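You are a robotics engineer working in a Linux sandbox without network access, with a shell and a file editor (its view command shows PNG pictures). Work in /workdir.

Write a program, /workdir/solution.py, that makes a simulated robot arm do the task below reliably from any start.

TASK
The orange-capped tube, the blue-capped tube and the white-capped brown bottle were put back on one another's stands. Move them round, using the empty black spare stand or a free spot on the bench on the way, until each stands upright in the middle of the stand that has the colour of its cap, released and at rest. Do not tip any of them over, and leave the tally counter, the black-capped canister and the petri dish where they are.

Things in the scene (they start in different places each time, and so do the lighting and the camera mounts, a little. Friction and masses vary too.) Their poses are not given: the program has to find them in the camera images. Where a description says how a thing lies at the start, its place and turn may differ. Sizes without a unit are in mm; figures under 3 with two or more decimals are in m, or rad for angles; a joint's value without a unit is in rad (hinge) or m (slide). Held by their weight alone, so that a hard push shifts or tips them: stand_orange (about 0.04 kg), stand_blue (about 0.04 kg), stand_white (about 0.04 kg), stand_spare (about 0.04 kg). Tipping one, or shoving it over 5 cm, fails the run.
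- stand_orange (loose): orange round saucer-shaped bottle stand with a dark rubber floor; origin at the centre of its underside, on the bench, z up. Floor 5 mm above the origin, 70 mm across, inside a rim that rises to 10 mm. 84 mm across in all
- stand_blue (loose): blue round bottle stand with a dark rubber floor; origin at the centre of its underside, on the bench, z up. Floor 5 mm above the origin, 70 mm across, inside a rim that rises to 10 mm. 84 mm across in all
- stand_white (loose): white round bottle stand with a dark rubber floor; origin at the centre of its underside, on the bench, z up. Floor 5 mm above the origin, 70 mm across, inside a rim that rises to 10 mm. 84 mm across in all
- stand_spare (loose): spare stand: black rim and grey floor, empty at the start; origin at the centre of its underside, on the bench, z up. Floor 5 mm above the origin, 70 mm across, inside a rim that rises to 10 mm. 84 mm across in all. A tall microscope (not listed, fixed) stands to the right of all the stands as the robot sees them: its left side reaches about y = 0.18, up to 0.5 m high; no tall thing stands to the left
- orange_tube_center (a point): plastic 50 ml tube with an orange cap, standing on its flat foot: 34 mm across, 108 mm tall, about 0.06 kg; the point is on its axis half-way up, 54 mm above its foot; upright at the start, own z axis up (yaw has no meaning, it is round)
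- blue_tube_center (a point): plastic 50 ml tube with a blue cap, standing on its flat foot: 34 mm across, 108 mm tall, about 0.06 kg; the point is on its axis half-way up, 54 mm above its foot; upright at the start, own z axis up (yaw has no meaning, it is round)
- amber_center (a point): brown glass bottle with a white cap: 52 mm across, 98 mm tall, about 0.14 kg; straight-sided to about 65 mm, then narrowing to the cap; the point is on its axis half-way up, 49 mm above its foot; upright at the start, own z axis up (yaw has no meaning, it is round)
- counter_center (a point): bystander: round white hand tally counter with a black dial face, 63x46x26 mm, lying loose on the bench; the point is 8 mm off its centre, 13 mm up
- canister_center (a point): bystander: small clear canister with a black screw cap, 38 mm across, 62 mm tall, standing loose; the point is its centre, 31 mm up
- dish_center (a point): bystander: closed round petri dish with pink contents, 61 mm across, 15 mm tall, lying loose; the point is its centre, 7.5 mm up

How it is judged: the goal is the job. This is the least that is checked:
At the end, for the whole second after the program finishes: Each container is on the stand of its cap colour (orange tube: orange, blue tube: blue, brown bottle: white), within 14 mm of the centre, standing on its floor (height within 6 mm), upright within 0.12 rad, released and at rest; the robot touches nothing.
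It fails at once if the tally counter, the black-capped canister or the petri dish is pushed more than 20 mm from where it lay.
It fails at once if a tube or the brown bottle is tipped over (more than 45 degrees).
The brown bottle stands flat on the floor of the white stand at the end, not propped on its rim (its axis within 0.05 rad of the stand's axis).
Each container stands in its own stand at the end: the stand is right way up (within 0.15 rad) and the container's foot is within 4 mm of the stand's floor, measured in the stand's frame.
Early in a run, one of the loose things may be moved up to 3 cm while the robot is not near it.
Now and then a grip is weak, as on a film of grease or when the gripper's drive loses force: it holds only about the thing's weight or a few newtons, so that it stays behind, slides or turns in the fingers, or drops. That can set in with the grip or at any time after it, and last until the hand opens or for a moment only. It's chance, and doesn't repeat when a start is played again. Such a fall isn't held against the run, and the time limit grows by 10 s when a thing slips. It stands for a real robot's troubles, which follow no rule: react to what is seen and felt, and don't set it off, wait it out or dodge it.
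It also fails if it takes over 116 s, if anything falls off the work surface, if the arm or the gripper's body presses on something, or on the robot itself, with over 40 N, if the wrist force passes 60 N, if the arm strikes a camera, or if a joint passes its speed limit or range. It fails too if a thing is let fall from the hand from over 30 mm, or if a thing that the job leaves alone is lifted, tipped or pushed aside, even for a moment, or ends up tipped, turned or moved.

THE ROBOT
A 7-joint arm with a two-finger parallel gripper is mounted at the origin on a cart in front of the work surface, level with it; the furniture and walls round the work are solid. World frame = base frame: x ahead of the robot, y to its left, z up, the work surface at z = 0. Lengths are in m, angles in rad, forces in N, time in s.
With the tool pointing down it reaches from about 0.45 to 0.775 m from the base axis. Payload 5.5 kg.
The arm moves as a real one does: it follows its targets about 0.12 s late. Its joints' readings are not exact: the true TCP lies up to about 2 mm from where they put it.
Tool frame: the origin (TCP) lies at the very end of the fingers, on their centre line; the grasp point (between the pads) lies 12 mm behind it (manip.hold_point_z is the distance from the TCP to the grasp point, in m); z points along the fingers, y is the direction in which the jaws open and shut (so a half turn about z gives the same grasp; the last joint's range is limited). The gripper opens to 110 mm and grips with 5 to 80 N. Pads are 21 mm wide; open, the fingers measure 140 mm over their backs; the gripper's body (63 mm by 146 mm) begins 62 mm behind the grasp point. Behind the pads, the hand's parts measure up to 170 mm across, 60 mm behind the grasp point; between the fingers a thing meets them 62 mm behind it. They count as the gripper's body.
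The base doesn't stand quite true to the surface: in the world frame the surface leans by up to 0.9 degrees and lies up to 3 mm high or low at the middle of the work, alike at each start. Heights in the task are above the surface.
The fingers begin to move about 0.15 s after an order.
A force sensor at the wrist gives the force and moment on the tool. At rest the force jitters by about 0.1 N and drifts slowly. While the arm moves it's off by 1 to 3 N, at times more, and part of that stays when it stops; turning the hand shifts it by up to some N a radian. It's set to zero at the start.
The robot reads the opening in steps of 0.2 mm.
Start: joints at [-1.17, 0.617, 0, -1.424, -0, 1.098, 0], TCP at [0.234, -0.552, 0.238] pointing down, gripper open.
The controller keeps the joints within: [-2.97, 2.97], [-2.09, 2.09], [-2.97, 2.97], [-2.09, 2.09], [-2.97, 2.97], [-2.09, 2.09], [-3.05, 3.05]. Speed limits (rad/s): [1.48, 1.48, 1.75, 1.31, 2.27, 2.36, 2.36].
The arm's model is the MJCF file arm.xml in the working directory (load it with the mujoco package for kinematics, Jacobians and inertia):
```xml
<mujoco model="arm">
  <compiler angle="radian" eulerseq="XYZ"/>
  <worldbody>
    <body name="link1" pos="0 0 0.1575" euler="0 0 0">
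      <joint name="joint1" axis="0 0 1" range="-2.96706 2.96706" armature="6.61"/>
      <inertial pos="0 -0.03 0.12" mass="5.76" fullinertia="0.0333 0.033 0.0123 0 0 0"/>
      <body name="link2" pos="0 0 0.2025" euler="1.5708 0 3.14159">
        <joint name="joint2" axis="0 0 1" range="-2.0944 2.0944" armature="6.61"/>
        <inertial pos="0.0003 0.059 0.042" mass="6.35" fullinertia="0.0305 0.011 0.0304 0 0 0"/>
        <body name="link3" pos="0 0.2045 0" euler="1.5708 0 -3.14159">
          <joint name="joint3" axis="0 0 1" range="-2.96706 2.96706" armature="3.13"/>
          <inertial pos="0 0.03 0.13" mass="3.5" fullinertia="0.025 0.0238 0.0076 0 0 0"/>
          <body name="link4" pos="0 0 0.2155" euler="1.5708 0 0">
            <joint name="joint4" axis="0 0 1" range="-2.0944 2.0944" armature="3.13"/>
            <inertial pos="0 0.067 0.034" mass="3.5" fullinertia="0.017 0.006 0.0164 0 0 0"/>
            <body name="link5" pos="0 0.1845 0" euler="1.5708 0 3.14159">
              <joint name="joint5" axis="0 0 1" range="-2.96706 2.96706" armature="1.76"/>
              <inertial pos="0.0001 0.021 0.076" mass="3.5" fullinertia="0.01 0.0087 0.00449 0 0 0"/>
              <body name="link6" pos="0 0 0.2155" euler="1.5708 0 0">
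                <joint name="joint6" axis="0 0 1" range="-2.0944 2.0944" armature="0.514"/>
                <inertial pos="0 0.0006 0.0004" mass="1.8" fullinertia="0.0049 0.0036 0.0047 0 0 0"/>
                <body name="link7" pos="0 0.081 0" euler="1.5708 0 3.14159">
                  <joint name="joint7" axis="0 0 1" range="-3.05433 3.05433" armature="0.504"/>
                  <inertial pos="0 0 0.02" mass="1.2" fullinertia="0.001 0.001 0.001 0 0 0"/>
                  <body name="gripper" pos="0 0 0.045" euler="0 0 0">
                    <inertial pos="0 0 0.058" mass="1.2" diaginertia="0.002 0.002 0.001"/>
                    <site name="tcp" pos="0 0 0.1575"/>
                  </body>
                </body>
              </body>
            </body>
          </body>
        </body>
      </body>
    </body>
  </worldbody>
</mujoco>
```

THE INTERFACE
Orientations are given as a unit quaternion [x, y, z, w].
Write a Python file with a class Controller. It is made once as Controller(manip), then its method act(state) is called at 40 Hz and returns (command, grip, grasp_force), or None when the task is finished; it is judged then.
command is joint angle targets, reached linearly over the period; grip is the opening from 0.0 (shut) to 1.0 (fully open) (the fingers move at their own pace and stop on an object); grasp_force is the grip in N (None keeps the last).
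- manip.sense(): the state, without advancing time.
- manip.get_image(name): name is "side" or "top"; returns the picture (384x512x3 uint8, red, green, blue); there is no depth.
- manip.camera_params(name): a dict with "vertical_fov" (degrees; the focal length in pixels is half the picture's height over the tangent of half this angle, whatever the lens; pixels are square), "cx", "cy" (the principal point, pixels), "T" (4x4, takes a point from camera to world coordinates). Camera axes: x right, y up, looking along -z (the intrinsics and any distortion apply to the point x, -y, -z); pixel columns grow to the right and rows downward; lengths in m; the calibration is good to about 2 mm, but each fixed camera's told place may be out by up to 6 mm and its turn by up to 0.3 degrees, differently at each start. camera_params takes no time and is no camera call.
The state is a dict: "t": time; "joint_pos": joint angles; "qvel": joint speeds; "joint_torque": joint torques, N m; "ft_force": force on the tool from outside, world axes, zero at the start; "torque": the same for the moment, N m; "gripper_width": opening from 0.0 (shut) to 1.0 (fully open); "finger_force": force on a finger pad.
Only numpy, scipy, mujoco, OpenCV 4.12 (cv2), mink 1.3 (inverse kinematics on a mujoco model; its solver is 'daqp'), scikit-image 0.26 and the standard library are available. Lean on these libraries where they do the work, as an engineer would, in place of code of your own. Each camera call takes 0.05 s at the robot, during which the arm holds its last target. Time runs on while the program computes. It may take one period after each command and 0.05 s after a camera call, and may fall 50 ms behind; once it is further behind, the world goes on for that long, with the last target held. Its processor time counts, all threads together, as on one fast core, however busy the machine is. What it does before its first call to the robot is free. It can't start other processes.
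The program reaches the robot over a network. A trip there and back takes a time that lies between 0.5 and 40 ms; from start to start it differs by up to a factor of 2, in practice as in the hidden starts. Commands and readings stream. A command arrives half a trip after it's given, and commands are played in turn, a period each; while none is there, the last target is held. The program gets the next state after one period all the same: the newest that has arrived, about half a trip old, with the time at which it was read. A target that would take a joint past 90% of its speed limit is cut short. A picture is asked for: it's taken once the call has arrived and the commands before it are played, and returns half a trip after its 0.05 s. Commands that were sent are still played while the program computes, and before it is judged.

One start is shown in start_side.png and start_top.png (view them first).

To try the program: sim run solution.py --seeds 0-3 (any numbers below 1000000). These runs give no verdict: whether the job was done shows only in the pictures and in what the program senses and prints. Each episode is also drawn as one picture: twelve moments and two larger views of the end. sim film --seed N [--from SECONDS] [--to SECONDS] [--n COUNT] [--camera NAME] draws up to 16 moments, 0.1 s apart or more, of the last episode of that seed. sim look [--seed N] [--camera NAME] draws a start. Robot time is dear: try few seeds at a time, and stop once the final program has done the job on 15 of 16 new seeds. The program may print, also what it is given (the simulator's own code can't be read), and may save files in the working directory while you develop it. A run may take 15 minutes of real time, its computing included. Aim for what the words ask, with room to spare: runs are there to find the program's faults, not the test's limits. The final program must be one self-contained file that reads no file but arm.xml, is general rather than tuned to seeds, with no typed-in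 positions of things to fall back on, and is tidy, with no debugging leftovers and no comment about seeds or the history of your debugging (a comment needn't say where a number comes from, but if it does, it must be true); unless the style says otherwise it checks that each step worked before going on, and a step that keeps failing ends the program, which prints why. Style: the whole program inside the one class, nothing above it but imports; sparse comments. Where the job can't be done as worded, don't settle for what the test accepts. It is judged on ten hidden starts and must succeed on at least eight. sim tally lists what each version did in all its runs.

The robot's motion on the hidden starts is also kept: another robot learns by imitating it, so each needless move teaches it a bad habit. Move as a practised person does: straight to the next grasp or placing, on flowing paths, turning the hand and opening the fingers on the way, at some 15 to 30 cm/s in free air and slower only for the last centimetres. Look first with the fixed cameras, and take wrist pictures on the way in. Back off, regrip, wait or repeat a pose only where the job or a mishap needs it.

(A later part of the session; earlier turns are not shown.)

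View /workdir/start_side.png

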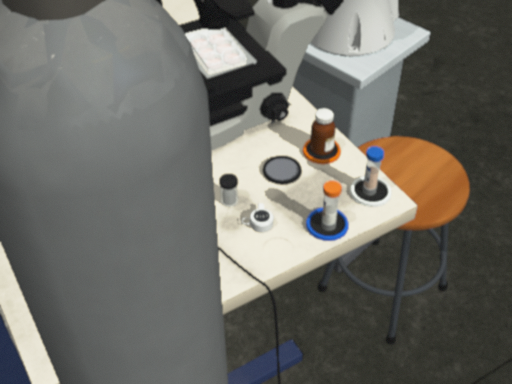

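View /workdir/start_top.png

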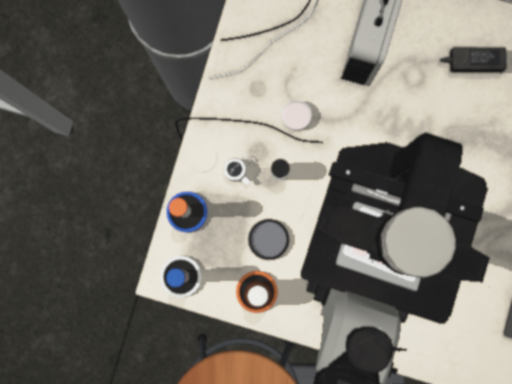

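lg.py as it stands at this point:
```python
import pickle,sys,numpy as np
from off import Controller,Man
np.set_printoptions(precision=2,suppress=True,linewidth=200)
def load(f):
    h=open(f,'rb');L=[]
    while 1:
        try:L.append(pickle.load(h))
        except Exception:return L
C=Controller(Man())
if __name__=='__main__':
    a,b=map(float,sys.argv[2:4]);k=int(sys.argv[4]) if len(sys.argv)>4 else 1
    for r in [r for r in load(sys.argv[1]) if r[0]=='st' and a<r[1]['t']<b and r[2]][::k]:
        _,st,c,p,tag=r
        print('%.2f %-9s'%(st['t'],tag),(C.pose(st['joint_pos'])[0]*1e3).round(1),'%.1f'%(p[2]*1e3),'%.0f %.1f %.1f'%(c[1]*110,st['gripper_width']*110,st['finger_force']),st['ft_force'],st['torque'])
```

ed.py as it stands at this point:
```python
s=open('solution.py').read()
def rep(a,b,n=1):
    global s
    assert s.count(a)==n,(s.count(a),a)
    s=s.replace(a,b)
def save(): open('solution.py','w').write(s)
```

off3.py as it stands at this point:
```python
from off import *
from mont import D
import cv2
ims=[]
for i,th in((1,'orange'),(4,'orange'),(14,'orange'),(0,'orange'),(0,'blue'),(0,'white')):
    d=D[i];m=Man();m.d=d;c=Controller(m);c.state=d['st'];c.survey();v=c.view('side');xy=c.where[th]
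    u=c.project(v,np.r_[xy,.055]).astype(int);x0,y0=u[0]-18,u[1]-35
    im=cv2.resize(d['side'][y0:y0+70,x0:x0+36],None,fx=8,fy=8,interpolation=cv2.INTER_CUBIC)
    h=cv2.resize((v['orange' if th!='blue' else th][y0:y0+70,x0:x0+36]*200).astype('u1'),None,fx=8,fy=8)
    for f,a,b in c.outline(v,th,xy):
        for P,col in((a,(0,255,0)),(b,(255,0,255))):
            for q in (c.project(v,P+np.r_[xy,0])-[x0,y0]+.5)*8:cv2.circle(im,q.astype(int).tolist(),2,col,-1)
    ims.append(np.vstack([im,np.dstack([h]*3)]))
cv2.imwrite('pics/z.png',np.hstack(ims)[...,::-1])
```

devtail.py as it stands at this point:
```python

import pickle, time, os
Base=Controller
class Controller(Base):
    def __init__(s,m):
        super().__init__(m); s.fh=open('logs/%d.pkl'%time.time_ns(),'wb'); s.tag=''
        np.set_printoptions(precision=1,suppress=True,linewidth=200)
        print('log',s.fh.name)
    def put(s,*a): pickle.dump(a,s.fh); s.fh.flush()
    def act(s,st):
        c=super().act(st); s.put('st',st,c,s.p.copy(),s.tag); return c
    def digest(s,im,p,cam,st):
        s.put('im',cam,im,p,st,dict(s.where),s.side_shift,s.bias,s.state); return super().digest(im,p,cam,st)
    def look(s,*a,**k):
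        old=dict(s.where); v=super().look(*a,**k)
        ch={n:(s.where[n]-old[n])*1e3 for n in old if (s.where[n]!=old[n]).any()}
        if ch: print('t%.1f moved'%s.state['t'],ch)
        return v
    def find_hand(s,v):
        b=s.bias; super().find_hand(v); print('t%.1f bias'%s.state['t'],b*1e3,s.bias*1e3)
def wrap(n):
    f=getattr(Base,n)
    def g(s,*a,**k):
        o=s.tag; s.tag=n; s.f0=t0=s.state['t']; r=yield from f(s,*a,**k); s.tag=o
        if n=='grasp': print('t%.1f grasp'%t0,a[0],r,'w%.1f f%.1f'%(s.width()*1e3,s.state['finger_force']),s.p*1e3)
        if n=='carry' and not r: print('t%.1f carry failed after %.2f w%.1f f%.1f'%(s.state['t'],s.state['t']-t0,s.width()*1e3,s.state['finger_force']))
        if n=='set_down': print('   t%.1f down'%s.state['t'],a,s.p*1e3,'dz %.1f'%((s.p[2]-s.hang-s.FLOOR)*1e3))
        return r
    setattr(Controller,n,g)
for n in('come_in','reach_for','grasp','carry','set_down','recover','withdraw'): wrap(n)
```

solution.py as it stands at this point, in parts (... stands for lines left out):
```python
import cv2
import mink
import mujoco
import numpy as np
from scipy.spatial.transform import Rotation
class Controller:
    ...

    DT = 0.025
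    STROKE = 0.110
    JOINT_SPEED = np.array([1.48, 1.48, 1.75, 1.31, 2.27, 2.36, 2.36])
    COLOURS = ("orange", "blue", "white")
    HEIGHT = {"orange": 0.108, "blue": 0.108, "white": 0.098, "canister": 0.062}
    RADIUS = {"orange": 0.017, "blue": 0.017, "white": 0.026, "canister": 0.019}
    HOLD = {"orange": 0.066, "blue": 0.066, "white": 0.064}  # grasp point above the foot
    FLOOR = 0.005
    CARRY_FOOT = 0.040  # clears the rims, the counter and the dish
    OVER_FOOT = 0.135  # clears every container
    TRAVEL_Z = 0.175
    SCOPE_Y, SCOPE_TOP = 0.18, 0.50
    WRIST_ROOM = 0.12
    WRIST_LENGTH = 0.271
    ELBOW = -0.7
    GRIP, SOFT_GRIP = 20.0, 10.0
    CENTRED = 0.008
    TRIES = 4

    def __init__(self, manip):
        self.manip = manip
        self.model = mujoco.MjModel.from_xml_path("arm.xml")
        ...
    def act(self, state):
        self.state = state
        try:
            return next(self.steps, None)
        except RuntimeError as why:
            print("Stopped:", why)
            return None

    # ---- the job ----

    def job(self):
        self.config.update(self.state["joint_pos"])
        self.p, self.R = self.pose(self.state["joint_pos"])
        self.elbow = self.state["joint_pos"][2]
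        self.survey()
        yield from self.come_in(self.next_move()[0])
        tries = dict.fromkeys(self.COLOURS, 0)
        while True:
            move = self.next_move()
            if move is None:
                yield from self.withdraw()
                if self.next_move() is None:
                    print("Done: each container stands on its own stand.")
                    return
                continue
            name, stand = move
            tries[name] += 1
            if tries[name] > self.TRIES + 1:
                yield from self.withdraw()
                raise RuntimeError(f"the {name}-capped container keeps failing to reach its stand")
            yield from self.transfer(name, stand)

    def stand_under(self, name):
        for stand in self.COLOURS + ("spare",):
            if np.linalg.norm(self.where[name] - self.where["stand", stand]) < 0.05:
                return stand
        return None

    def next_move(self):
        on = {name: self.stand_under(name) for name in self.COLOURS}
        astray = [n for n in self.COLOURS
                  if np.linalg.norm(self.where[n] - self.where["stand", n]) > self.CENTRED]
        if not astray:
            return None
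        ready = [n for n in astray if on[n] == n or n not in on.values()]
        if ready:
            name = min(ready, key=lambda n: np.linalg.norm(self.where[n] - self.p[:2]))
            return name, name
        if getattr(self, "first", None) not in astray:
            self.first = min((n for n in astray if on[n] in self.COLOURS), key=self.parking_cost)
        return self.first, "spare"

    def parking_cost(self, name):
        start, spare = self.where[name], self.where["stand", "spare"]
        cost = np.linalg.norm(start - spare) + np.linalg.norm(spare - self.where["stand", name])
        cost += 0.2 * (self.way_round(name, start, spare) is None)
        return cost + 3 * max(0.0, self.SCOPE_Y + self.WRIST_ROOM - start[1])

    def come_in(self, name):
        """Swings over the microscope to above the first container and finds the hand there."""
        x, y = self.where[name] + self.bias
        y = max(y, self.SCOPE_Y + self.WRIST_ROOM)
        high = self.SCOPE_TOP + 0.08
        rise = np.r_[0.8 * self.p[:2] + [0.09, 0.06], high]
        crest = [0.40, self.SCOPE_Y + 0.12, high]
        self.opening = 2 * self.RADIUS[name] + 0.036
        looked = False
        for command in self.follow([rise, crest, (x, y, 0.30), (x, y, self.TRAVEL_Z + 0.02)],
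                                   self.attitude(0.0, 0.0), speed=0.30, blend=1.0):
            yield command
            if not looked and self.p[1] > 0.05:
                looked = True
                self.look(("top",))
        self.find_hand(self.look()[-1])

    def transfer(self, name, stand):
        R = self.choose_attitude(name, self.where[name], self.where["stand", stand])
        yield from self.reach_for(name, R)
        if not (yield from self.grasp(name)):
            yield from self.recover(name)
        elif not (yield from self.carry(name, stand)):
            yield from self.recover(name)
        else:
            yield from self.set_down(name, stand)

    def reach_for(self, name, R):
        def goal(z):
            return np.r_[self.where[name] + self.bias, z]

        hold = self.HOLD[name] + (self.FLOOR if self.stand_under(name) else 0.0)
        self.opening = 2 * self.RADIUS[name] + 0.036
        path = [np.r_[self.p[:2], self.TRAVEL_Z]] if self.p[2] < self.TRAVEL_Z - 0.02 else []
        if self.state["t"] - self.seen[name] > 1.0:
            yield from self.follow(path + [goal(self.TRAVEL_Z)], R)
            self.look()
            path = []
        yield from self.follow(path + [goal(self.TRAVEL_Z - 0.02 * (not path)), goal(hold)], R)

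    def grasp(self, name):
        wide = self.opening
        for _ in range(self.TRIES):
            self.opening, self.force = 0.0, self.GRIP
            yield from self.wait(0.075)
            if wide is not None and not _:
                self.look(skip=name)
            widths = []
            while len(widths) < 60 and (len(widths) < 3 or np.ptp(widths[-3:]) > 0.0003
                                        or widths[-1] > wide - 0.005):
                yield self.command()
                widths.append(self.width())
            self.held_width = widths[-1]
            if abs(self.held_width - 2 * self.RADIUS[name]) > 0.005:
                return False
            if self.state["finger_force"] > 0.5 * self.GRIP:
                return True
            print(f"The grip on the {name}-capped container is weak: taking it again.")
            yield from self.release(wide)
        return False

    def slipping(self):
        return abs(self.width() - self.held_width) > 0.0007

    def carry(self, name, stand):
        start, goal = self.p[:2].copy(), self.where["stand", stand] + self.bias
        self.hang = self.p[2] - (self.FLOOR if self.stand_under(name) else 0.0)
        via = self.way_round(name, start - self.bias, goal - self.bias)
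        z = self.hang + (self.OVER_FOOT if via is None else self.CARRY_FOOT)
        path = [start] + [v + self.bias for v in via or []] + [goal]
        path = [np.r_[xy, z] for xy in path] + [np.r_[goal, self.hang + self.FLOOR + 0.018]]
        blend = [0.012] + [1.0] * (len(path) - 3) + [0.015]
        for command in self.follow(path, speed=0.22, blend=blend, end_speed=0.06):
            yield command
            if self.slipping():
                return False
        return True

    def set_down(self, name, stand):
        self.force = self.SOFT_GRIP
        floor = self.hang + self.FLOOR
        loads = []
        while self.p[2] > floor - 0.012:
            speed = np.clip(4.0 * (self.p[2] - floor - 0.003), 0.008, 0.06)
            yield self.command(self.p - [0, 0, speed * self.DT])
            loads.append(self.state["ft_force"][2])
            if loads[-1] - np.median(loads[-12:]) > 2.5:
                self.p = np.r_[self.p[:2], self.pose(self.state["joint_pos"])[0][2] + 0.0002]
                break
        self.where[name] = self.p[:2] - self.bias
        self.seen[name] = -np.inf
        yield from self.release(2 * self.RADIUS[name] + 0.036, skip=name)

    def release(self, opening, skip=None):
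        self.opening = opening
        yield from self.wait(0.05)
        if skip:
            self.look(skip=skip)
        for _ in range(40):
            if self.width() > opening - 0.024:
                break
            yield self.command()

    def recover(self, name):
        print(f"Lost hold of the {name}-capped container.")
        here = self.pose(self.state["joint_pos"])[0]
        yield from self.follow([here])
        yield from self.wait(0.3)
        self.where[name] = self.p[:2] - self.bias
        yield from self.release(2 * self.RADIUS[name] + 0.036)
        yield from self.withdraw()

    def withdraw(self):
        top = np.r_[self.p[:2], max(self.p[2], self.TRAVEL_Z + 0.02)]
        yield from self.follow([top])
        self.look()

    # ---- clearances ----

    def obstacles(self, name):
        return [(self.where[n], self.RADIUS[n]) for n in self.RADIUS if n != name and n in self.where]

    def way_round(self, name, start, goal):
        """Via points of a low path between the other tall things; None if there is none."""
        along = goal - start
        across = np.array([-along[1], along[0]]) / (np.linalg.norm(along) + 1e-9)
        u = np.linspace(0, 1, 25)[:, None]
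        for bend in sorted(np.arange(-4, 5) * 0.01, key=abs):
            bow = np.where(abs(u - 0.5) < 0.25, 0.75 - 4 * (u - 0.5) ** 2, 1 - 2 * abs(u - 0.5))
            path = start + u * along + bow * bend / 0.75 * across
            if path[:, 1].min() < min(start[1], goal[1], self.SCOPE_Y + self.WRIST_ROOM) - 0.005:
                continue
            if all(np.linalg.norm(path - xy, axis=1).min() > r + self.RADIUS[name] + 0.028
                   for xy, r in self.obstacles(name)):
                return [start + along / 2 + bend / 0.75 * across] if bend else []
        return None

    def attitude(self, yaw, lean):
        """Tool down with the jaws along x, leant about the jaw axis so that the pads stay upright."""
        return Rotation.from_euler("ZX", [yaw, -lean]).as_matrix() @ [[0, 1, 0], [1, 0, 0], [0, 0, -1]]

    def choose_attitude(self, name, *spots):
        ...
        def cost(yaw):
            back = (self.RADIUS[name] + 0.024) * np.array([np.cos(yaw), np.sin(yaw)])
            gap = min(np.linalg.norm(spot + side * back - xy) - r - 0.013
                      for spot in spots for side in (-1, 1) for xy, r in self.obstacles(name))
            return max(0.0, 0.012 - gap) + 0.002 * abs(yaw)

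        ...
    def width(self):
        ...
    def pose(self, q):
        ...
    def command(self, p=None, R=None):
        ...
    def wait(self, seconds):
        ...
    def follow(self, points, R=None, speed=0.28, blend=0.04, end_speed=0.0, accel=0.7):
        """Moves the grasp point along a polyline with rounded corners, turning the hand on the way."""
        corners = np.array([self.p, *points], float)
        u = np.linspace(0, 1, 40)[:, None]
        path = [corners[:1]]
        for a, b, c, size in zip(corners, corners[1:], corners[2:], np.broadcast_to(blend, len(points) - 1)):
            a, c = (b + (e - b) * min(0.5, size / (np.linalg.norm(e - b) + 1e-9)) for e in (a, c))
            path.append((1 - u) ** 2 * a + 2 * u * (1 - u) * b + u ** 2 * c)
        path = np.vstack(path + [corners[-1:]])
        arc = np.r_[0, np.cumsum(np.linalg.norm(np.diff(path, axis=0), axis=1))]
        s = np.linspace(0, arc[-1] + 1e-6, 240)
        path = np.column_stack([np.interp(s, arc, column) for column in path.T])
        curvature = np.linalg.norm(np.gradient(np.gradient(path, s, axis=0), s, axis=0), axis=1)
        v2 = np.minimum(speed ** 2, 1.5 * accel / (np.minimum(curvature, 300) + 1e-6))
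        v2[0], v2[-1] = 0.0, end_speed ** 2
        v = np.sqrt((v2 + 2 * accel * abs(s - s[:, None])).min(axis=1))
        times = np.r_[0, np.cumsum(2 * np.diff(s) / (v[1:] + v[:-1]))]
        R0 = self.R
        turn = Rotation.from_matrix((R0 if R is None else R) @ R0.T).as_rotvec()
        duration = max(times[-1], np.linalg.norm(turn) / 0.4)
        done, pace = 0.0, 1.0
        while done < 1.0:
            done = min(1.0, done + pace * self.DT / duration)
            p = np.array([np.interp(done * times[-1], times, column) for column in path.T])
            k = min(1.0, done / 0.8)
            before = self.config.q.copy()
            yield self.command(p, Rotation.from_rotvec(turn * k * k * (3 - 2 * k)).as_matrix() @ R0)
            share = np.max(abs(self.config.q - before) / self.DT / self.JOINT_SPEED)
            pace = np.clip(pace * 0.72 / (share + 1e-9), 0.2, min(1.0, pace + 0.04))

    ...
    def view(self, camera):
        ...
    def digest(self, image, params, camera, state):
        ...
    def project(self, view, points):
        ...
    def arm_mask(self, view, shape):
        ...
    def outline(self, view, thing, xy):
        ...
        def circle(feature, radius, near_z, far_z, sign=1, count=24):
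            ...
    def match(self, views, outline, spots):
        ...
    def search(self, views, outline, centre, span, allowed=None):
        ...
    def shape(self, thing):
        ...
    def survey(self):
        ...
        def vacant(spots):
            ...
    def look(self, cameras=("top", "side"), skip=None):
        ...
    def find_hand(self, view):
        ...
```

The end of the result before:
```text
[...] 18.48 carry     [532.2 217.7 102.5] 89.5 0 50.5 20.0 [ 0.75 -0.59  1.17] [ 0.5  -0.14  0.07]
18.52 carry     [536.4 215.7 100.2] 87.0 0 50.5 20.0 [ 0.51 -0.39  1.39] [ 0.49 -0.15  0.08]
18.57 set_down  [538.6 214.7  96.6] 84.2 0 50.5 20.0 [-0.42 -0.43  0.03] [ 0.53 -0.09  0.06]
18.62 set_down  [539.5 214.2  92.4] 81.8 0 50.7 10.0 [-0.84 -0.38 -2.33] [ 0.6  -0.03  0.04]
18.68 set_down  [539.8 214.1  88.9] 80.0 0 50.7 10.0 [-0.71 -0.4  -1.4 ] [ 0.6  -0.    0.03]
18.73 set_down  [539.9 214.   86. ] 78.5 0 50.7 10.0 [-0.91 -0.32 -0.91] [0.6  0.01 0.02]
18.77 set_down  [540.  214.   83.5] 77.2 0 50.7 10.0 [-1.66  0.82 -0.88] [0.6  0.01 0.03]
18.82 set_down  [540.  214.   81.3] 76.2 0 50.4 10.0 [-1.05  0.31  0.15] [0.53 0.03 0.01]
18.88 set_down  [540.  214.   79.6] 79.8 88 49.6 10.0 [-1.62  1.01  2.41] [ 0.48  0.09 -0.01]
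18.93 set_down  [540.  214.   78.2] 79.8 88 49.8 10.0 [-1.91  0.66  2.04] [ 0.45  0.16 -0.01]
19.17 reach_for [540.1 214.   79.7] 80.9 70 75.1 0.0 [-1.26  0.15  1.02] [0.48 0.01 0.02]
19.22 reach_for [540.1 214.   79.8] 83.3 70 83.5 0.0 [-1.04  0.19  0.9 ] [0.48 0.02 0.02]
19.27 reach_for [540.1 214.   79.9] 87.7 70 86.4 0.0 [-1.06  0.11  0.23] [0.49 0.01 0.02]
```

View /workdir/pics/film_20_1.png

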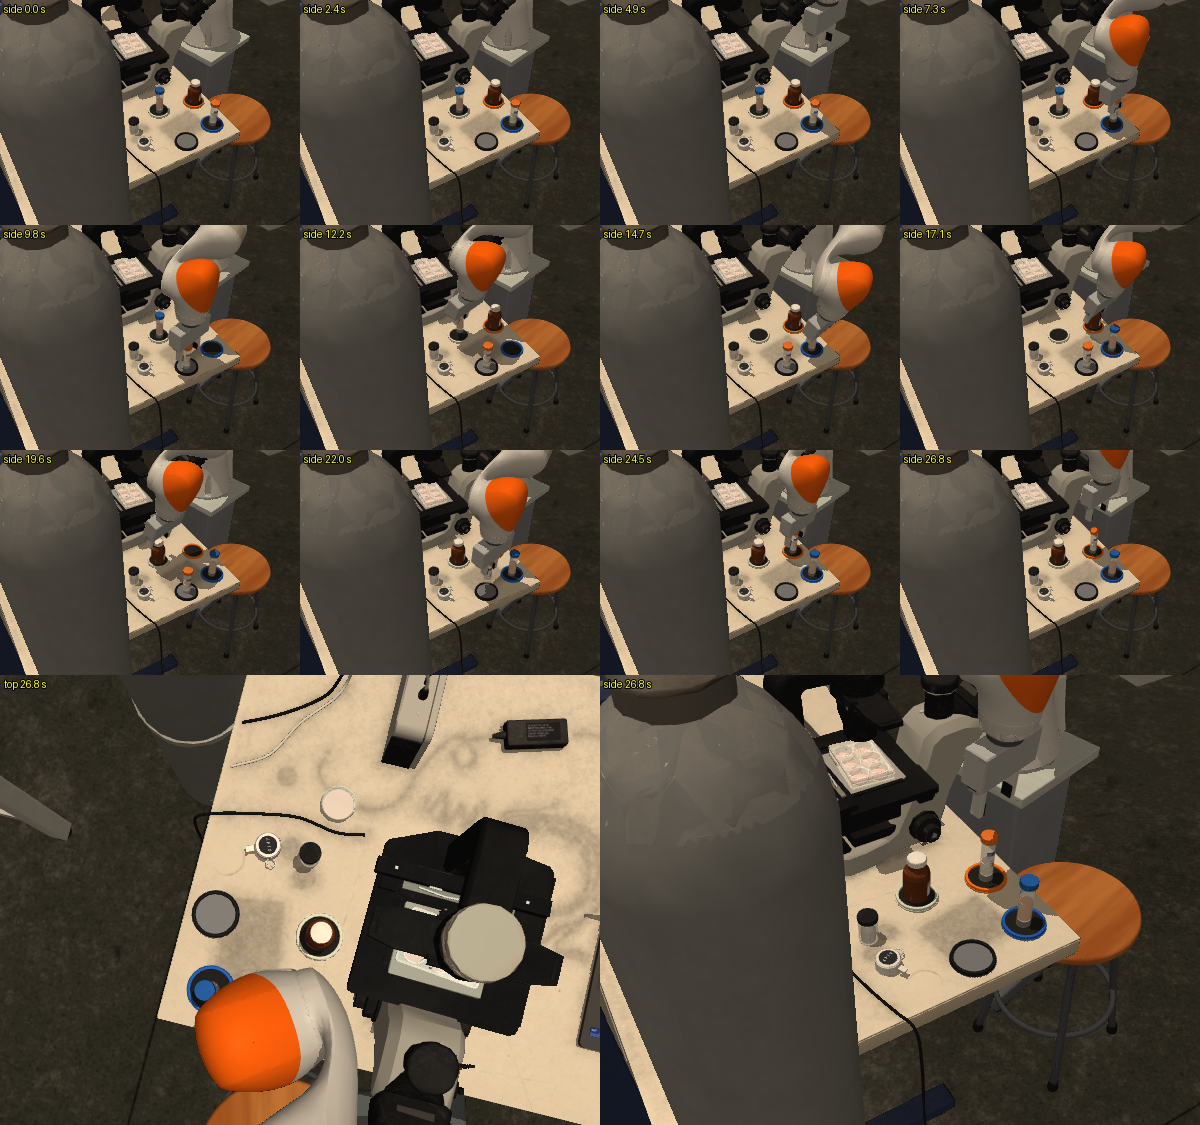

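```bash
cd /workdir; cat > pl.py <<'E'
import sys,cv2,glob
from lg import *
rows=[]
for f in sys.argv[1:]:
    S=[r for r in load(f) if r[0]=='st' and r[2]];tags=[r[4] for r in S];ims=[]
    for i in range(1,len(S)):
        if tags[i]=='grasp' and tags[i-1]!='grasp':
            j=i
            while j<len(S) and tags[j] in('grasp','carry','set_down','recover') and not(tags[j]=='grasp' and tags[j-1]!='grasp' and j>i):j+=1
            R=S[i:j+6];t=np.array([r[1]['t'] for r in R]);im=np.full((300,470,3),255,'u1')
            w=np.array([r[1]['gripper_width']*110 for r in R]);F=np.array([r[1]['ft_force'][2] for r in R]);P=np.array([C.pose(r[1]['joint_pos'])[0] for r in R])
            for y in range(0,300,25):cv2.line(im,(0,y),(470,y),(230,)*3)
            for k in range(7):cv2.line(im,(k*80,0),(k*80,300),(230,)*3)
            def pl(y,c):cv2.polylines(im,[np.c_[(t-t[0])*80,np.clip(y,-5,305)].astype('i4')],0,c,1,16)
            pl(50-(w-np.median(w))*25,(255,0,0));pl(150-(F-F[:5].mean())*25,(0,0,255));pl(290-(P[:,2]-P[5,2])*1000,(0,140,0));pl(290-np.array([r[1]['finger_force'] for r in R])*3,(0,0,0))
            cv2.putText(im,'%s t%.1f w%.1f'%(f[-8:-4],t[0],np.median(w)),(5,12),0,.45,(0,0,0));ims.append(im)
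    while len(ims)%4:ims.append(ims[0]*0)
    rows+=[np.hstack(ims[i:i+4]) for i in range(0,len(ims),4)]
cv2.imwrite('pics/z.png',np.vstack(rows))
E
python pl.py logs/*.pkl
```

View /workdir/pics/z.png

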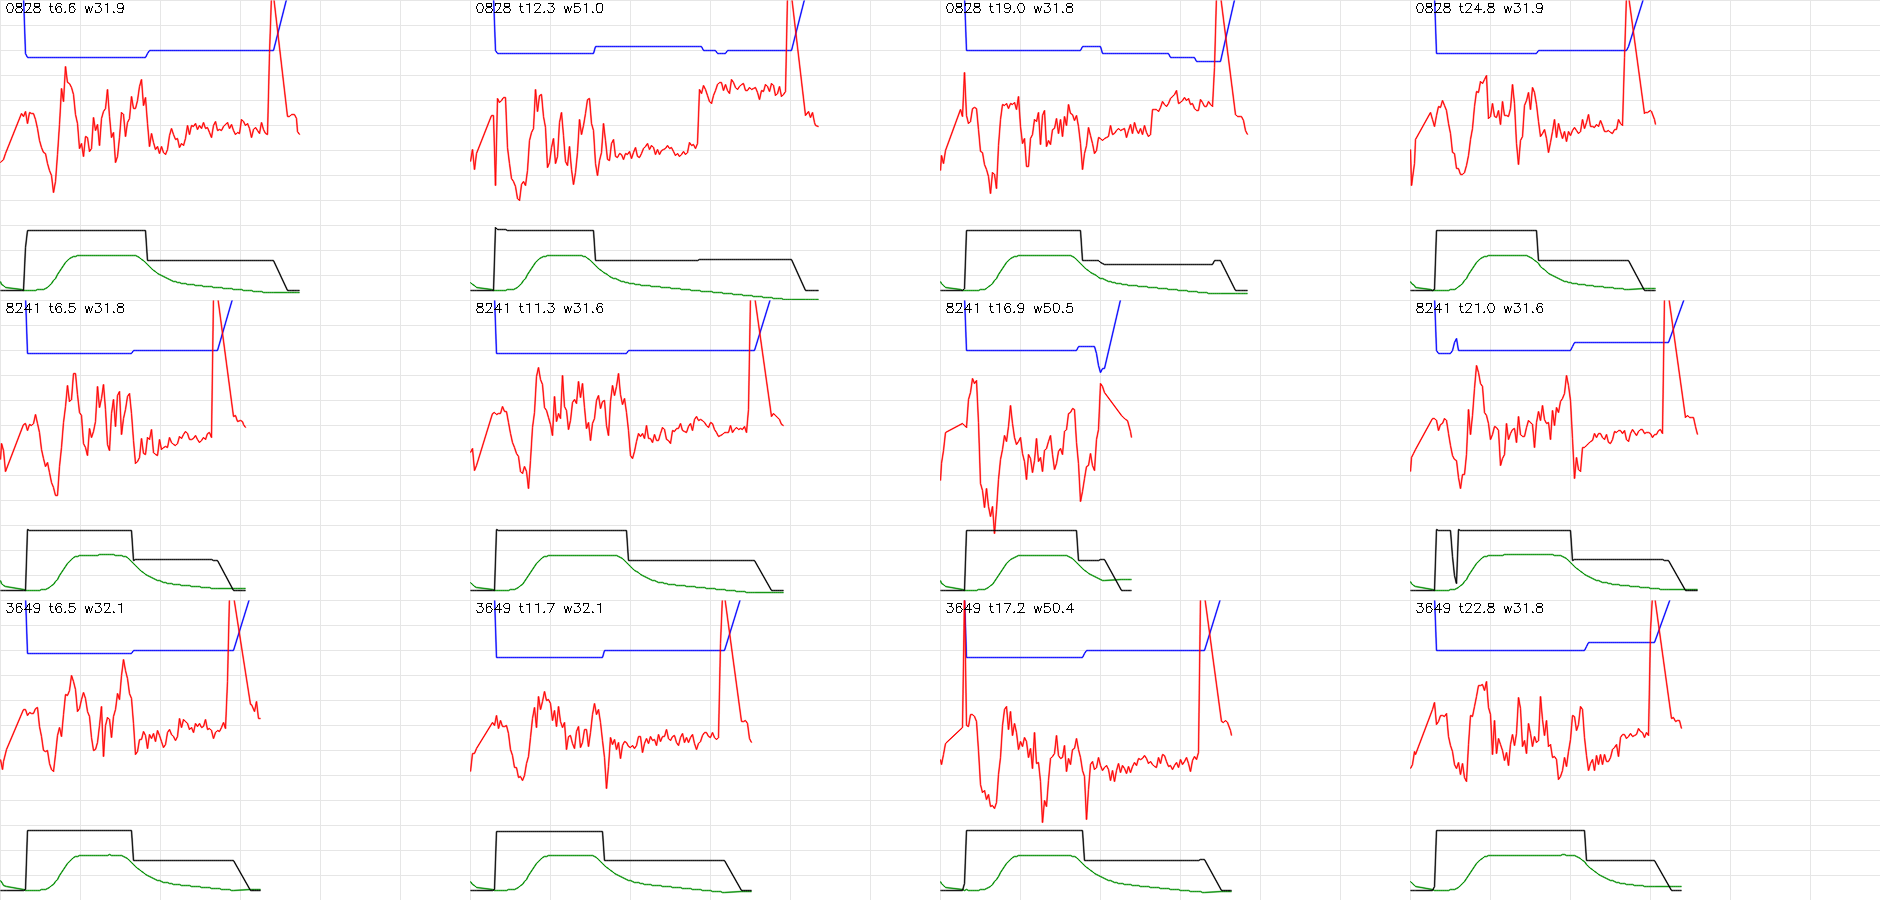

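```bash
cd /workdir; python - <<'E'
import ed
from ed import rep,save
a=ed.s.index("    # ---- the job ----");b=ed.s.index("    # ---- clearances ----")
ed.s=ed.s[:a]+'''    # ---- the job ----

    def job(self):
        self.config.update(self.state["joint_pos"])
        self.p, self.R = self.pose(self.state["joint_pos"])
        self.elbow = self.state["joint_pos"][2]
        self.survey()
        self.first = min(self.COLOURS, key=self.parking_cost)
        yield from self.come_in(self.first)
        tries = dict.fromkeys(self.COLOURS, 0)
        while True:
            if self.next_move() is None:
                yield from self.check()
                if self.next_move() is None:
                    print("Done: each container stands on its own stand.")
                    return
            name, stand = self.next_move()
            tries[name] += 1
            if tries[name] > self.TRIES + 2:
                yield from self.check()
                raise RuntimeError(f"the {name}-capped container keeps failing to reach its stand")
            yield from self.transfer(name, stand)

    def off_centre(self, name, stand):
        return np.linalg.norm(self.where[name] - self.where["stand", stand])

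    def stand_under(self, name):
        stand = min(self.COLOURS + ("spare",), key=lambda s: self.off_centre(name, s))
        return stand if self.off_centre(name, stand) < 0.036 + self.RADIUS[name] else None

    def next_move(self):
        on = {name: self.stand_under(name) for name in self.COLOURS}
        astray = [n for n in self.COLOURS if self.off_centre(n, n) > self.CENTRED]
        ready = [n for n in astray if all(on[other] != n for other in on if other != n)]
        if ready:
            name = min(ready, key=lambda n: np.linalg.norm(self.where[n] - self.p[:2]))
            return name, name
        if astray:
            return min(astray, key=lambda n: (on[n] not in astray, n != self.first)), "spare"
        return None

    def parking_cost(self, name):
        start, spare = self.where[name], self.where["stand", "spare"]
        cost = np.linalg.norm(start - spare) + self.off_centre(name, name) / 2
        cost += np.linalg.norm(spare - self.where["stand", name]) + 0.1 * (name == "white")
        cost += 0.2 * (self.way_round(name, start, spare) is None)
        return cost + 3 * max(0.0, self.CLEAR_Y - start[1])

    def come_in(self, name):
        """Swings over the microscope to above the first container and finds the hand there."""
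        x, y = self.where[name] + self.bias
        y = max(y, self.CLEAR_Y)
        rise = np.r_[0.8 * self.p[:2] + [0.09, 0.06], self.CREST[2]]
        self.opening = self.OPEN
        looked = False
        for command in self.follow([rise, self.CREST, (x, y, 0.30), (x, y, self.TRAVEL_Z + 0.02)],
                                   self.attitude(0.0, 0.0), speed=0.30, blend=1.0):
            yield command
            if not looked and self.p[1] > 0.05:
                looked = True
                self.look(("top",))
        self.find_hand(self.look()[-1])

    def transfer(self, name, stand):
        if self.state["t"] - self.seen[name] > self.FRESH:
            yield from self.check(name)
            if self.next_move() != (name, stand):
                return
        yield from self.reach_for(name, self.choose_attitude(name, self.where[name], self.where["stand", stand]))
        if (yield from self.grasp(name)) and (yield from self.carry(name, stand)):
            yield from self.set_down(name)
        else:
            yield from self.recover(name)

    def reach_for(self, name, R):
        xy = self.where[name] + self.bias
        above = self.p[2] > self.TRAVEL_Z - 0.02
        path = [] if above else [np.r_[self.p[:2], self.TRAVEL_Z]]
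        path += [np.r_[xy, self.TRAVEL_Z - 0.015 * above], np.r_[xy, self.HOLD[name] + self.ground(name)]]
        yield from self.follow(path, R)

    def ground(self, name):
        return self.FLOOR if self.stand_under(name) else 0.0

    def grasp(self, name):
        for attempt in range(self.TRIES):
            self.opening, self.force = 0.0, self.GRIP
            yield from self.wait(0.075)
            if attempt == 0:
                self.look(skip=name)
            widths = [self.OPEN] * 2
            while len(widths) < 60 and (np.ptp(widths[-3:]) > 0.0003 or widths[-1] > self.OPEN - 0.005):
                yield self.command()
                widths.append(self.width())
            self.held_width = widths[-1]
            if abs(self.held_width - 2 * self.RADIUS[name]) > 0.006:
                return False
            if self.state["finger_force"] > 0.5 * self.GRIP:
                return True
            print(f"The grip on the {name}-capped container is weak: taking it again.")
            yield from self.release(name)
        return False

    def slipping(self):
        """Both shapes taper, so sliding through the pads changes the opening."""
        change = self.width() - self.held_width
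        return change < -0.0008 or (change > 0.0009 and self.state["finger_force"] > 0.8 * self.GRIP)

    def carry(self, name, stand):
        start, goal = self.p[:2].copy(), self.where["stand", stand] + self.bias
        self.hang = self.p[2] - self.ground(name)
        via = self.way_round(name, start - self.bias, goal - self.bias)
        z = self.hang + (self.OVER_FOOT if via is None else self.CARRY_FOOT)
        path = [start] + [v + self.bias for v in via or []] + [goal]
        path = [np.r_[xy, z] for xy in path] + [np.r_[goal, self.hang + self.FLOOR + 0.016]]
        corner = 0.025 if via is None else 0.013
        blend = [corner] + [1.0] * (len(path) - 3) + [corner]
        for command in self.follow(path, speed=0.22, blend=blend, end_speed=0.06):
            yield command
            if self.slipping():
                return False
        return True

    def set_down(self, name):
        """Lowers until the floor takes the weight, then lets go."""
        floor = self.hang + self.FLOOR
        loads = []
        while self.p[2] > floor - 0.008:
            speed = np.clip(4.5 * (self.p[2] - floor - 0.002), 0.011, 0.06)
            yield self.command(self.p - [0, 0, speed * self.DT])
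            loads.append(self.state["ft_force"][2])
            if len(loads) > 8 and loads[-1] - np.median(loads[-6:]) > 1.8 or loads[-1] - loads[0] > 5:
                self.p = np.r_[self.p[:2], self.pose(self.state["joint_pos"])[0][2] + 0.0003]
                self.force = self.SOFT_GRIP
                break
        self.where[name] = self.p[:2] - self.bias
        self.seen[name] = -np.inf
        yield from self.release(name, look=True)

    def release(self, name, look=False):
        self.opening = self.OPEN
        yield from self.wait(0.05)
        self.force = self.GRIP
        if look:
            self.look(skip=name)
        for _ in range(40):
            if self.width() > 2 * self.RADIUS[name] + 0.008:
                break
            yield self.command()

    def recover(self, name):
        """Goes back to where the hold was lost, lets the container stand and finds it again."""
        print(f"Lost hold of the {name}-capped container.")
        here = self.pose(self.state["joint_pos"])[0]
        yield from self.follow([here], accel=2.0)
        self.where[name], self.seen[name] = self.p[:2] - self.bias, -np.inf
        if self.width() > 0.01 and self.p[2] > self.HOLD[name] + 0.012:
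            yield from self.wait(0.1)
            self.hang = self.HOLD[name] - self.FLOOR
            yield from self.set_down(name)
        else:
            yield from self.release(name)
        yield from self.check(name)

    def check(self, *names):
        """Lifts the hand, and then clears the view as far as it takes to see the containers."""
        x, y = self.p[:2]
        since = self.state["t"] - (self.FRESH if names else 1e6)
        aside = (x, max(y, self.CLEAR_Y), 0.32)
        out = [self.CREST, self.CREST - [0, 0.27, 0]]
        for stage, path in enumerate(([(x, y, max(self.p[2], self.TRAVEL_Z + 0.035))], [aside], out)):
            yield from self.follow(path, self.attitude(0.0, 0.0) if stage else None, blend=1.0)
            views = self.look()
            lost = [n for n in names or self.COLOURS if self.seen[n] < since]
            if not lost:
                break
        for name in lost:
            xy, score, _ = self.search(views, self.shape(name), self.where[name], 0.12)
            if score < 0.45:
                raise RuntimeError(f"the {name}-capped container is not to be seen standing")
            self.where[name], self.seen[name] = xy, self.state["t"]
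        if path is out and self.next_move():
            yield from self.follow([self.CREST, aside], blend=1.0)

'''+ed.s[b:]
rep('''    WRIST_ROOM = 0.12
''','''    CLEAR_Y = SCOPE_Y + 0.12  # the wrist stays to the left of this
    CREST = np.array([0.40, CLEAR_Y, SCOPE_TOP + 0.08])
''')
rep("self.SCOPE_Y + self.WRIST_ROOM","self.CLEAR_Y",2)
rep("GRIP, SOFT_GRIP = 20.0, 10.0","OPEN = 0.080\n    GRIP, SOFT_GRIP = 20.0, 5.0\n    FRESH = 9.0  # seconds for which a sighting is trusted")
rep("back = (self.RADIUS[name] + 0.024) *","back = (self.OPEN / 2 + 0.006) *")
rep("k = min(1.0, done / 0.8)","k = np.clip((done - 0.12) / 0.7, 0, 1)")
rep('"white": 0.064}','"white": 0.060}')
save()
t=open('devtail.py').read()
t=t.replace("'withdraw'","'check'").replace("def wrap(n):","""    def job(s):
        yield from super().job()
        T=s.state['t']
        yield from s.follow([(*s.p[:2],max(.3,s.p[2])),s.CREST,s.CREST-[0,.27,0]],s.attitude(0,0),blend=1.,speed=.4)
        yield from s.wait(.1);w=s.where;s.where={};s.survey()
        print('RESULT t%.1f'%T,{n:(s.where[n]-s.where['stand',n])*1e3 for n in s.COLOURS},'believed-true',{(k if k[0]!='stand' else k[1][0].upper()):round(float(np.linalg.norm(w[k]-s.where[k]))*1e3) for k in w if k in s.where})
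def wrap(n):""").replace("        if n=='carry' and","        if n=='check': print('t%.1f check'%t0,a,'%.1f s'%(s.state['t']-t0))\n        if n=='carry' and")
open('devtail.py','w').write(t)
E
mkdir -p old; mv logs/* old; cat solution.py devtail.py > dev.py; sim run dev.py --seeds 3-8;  python pl.py logs/*.pkl
```

View /workdir/pics/z.png

```text
seed 3: ran (28.57 s, 0.33 s of it while the program computed)
  peaks (forces smoothed over 0.04 s; joint_speed as a share of its limit): {'wrist_N': 12.78, 'joint_speed': 0.73}
  printed:
    log logs/1799222933926440590.pkl
    t5.5 bias [-0.2  2.4] [3.7 3.8]
    t6.5 grasp orange True w31.6 f19.9 [455.4 404.8  71. ]
       t9.3 down ('orange',) [393.2 293.8  71.2] dz 0.2
    t11.3 grasp blue True w31.6 f19.8 [579.9 402.5  71. ]
       t14.2 down ('blue',) [459.2 403.3  69.6] dz -1.4
    t16.0 grasp white True w51.0 f20.0 [495.2 256.3  65. ]
       t18.9 down ('white',) [581.4 402.5  65.3] dz 0.3
    t21.0 grasp orange True w31.6 f20.0 [393.2 293.8  71. ]
       t23.6 down ('orange',) [497.4 253.3  72.6] dz 1.6
    t23.6 check () 0.9 s
    Done: each container stands on its own stand.
    RESULT t24.5 {'orange': array([-2.3, -0.8]), 'blue': array([ 0. , -0.7]), 'white': array([-0.8, -3. ])} believed-true {'O': 4, 'B': 0, 'W': 2, 'S': 0, 'canister': 0, 'orange': 2, 'blue': 1, 'white': 2}
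seed 4: ran (28.86 s, 0.33 s of it while the program computed)
  peaks (forces smoothed over 0.04 s; joint_speed as a share of its limit): {'wrist_N': 10.9, 'joint_speed': 0.72}
  printed:
    log logs/1799222933962972842.pkl
    t5.4 bias [ 3.6 -2.3] [ 6.8 -0.8]
    t6.4 grasp orange True w31.6 f20.0 [436.8 370.9  71. ]
       t9.5 down ('orange',) [633.3 224.7  74.6] dz 3.6
    t11.4 grasp blue True w31.6 f20.0 [580.1 405.4  71. ]
       t14.4 down ('blue',) [436.1 367.9  69.7] dz -1.3
    t16.1 grasp white True w51.0 f20.0 [492.3 264.4  65. ]
       t18.8 down ('white',) [580.1 408.4  67.5] dz 2.5
    t20.8 grasp orange True w31.5 f20.0 [633.3 224.7  71. ]
       t23.9 down ('orange',) [492.3 266.7  69.1] dz -1.9
    t23.9 check () 0.9 s
    Done: each container stands on its own stand.
    RESULT t24.8 {'orange': array([-1.5,  0. ]), 'blue': array([0. , 0.7]), 'white': array([-1.5, -3. ])} believed-true {'O': 1, 'B': 0, 'W': 1, 'S': 0, 'orange': 1, 'blue': 1, 'white': 2}
seed 5: ran (33.01 s, 0.33 s of it while the program computed)
  peaks (forces smoothed over 0.04 s; joint_speed as a share of its limit): {'wrist_N': 18.45, 'joint_speed': 0.72}
  printed:
    log logs/1799222933941631197.pkl
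    t5.6 bias [ 0.2 -1.1] [ 3.7 -1.1]
    t6.6 grasp white True w50.5 f20.0 [586.  405.9  65. ]
       t9.4 down ('white',) [600.2 230.4  66.6] dz 1.6
    t11.6 grasp orange True w31.8 f19.8 [445.7 411.9  71. ]
       t15.0 down ('orange',) [589.  404.4  65. ] dz -6.0
    t16.9 grasp blue True w31.6 f19.9 [490.7 257.4  71. ]
       t19.9 down ('blue',) [446.5 408.1  69.6] dz -1.4
    t22.0 grasp white True w50.5 f20.0 [600.2 230.4  65. ]
       t24.8 down ('white',) [489.2 255.1  63.6] dz -1.4
    t24.8 check () 4.2 s
    Done: each container stands on its own stand.
    RESULT t29.1 {'orange': array([-0.8,  0. ]), 'blue': array([ 0.7, -0.8]), 'white': array([2.3, 0. ])} believed-true {'O': 2, 'B': 0, 'W': 1, 'S': 0, 'canister': 0, 'orange': 1, 'blue': 1, 'white': 2}
seed 6: ran (29.02 s, 0.34 s of it while the program computed)
  peaks (forces smoothed over 0.04 s; joint_speed as a share of its limit): {'wrist_N': 13.48, 'joint_speed': 0.72}
  printed:
    log logs/1799222933805721776.pkl
    t5.6 bias [1.5 4.9] [3.9 1.2]
    t6.7 grasp blue True w31.6 f19.8 [572.6 409.   71. ]
       t9.9 down ('blue',) [405.4 295.7  69.9] dz -1.1
    t11.6 grasp white True w51.0 f20.0 [454.9 403.   65. ]
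    t14.0 moved {('stand', 'orange'): array([ 6. , -0.7])}
       t14.2 down ('white',) [572.6 409.7  66.7] dz 1.7
    t15.9 grasp orange True w31.6 f19.6 [611.6 274.7  71. ]
       t19.3 down ('orange',) [462.4 397.7  68.3] dz -2.7
    t21.0 grasp blue True w31.8 f19.9 [405.4 295.7  71. ]
       t23.9 down ('blue',) [612.4 276.2  73.8] dz 2.8
    t23.9 check () 0.9 s
    Done: each container stands on its own stand.
    RESULT t24.8 {'orange': array([ 2.2, -0.7]), 'blue': array([ 0.8, -0.8]), 'white': array([ 0. , -1.5])} believed-true {'O': 2, 'B': 0, 'W': 2, 'S': 0, 'canister': 1, 'orange': 1, 'blue': 1, 'white': 1}
seed 7: ran (29.19 s, 0.35 s of it while the program computed)
  peaks (forces smoothed over 0.04 s; joint_speed as a share of its limit): {'wrist_N': 20.08, 'joint_speed': 0.72}
  printed:
    log logs/1799222961002746420.pkl
    t5.3 bias [-1.1  0. ] [1.1 0.9]
    t6.3 grasp blue True w31.6 f19.9 [401.1 306.7  71. ]
       t9.3 down ('blue',) [576.6 401.9  72.6] dz 1.6
    t11.0 grasp white True w51.0 f20.0 [461.8 412.4  65. ]
       t13.7 down ('white',) [406.3 308.2  65.2] dz 0.2
    t15.4 grasp orange True w31.8 f19.9 [534.6 254.9  71. ]
       t18.8 down ('orange',) [459.6 411.7  66.6] dz -4.4
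    t20.5 grasp blue True w31.6 f19.9 [576.6 401.9  71. ]
       t23.4 down ('blue',) [539.8 255.7  71.2] dz 0.2
    t23.4 check () 1.9 s
    Done: each container stands on its own stand.
    RESULT t25.3 {'orange': array([-2.3,  0.7]), 'blue': array([2.2, 0.7]), 'white': array([2.2, 0. ])} believed-true {'O': 3, 'B': 0, 'W': 0, 'S': 0, 'canister': 0, 'orange': 1, 'blue': 2, 'white': 2}
seed 8: ran (28.14 s, 0.33 s of it while the program computed)
  peaks (forces smoothed over 0.04 s; joint_speed as a share of its limit): {'wrist_N': 16.48, 'joint_speed': 0.73}
  printed:
    log logs/1799222965183805046.pkl
    t5.4 bias [-2.6 -3.6] [2.6 1.2]
    t6.4 grasp orange True w31.8 f20.0 [529.3 290.5  71. ]
       t9.4 down ('orange',) [397.3 308.5  69.4] dz -1.6
    t11.4 grasp blue True w31.6 f20.0 [572.1 397.7  71. ]
       t14.1 down ('blue',) [528.6 289.7  71.3] dz 0.3
    t15.8 grasp white True w50.2 f20.0 [456.6 402.2  65. ]
       t18.4 down ('white',) [574.3 396.2  66.7] dz 1.7
    t20.4 grasp orange True w31.9 f20.0 [397.3 308.5  71. ]
       t23.1 down ('orange',) [456.6 402.2  71.1] dz 0.1
    t23.1 check () 0.9 s
    Done: each container stands on its own stand.
    RESULT t24.1 {'orange': array([-2.3,  0. ]), 'blue': array([ 0. , -0.7]), 'white': array([-1.5, -1.5])} believed-true {'O': 2, 'B': 0, 'W': 2, 'S': 0, 'canister': 1, 'orange': 1, 'blue': 1, 'white': 1}
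seed 3 drawn, picture: /workdir/pics/film_26_3.png
seed 4 drawn, picture: /workdir/pics/film_26_4.png
seed 5 drawn, picture: /workdir/pics/film_26_5.png
seed 6 drawn, picture: /workdir/pics/film_26_6.png
seed 7 drawn, picture: /workdir/pics/film_26_7.png
seed 8 drawn, picture: /workdir/pics/film_26_8.png
6 run
```

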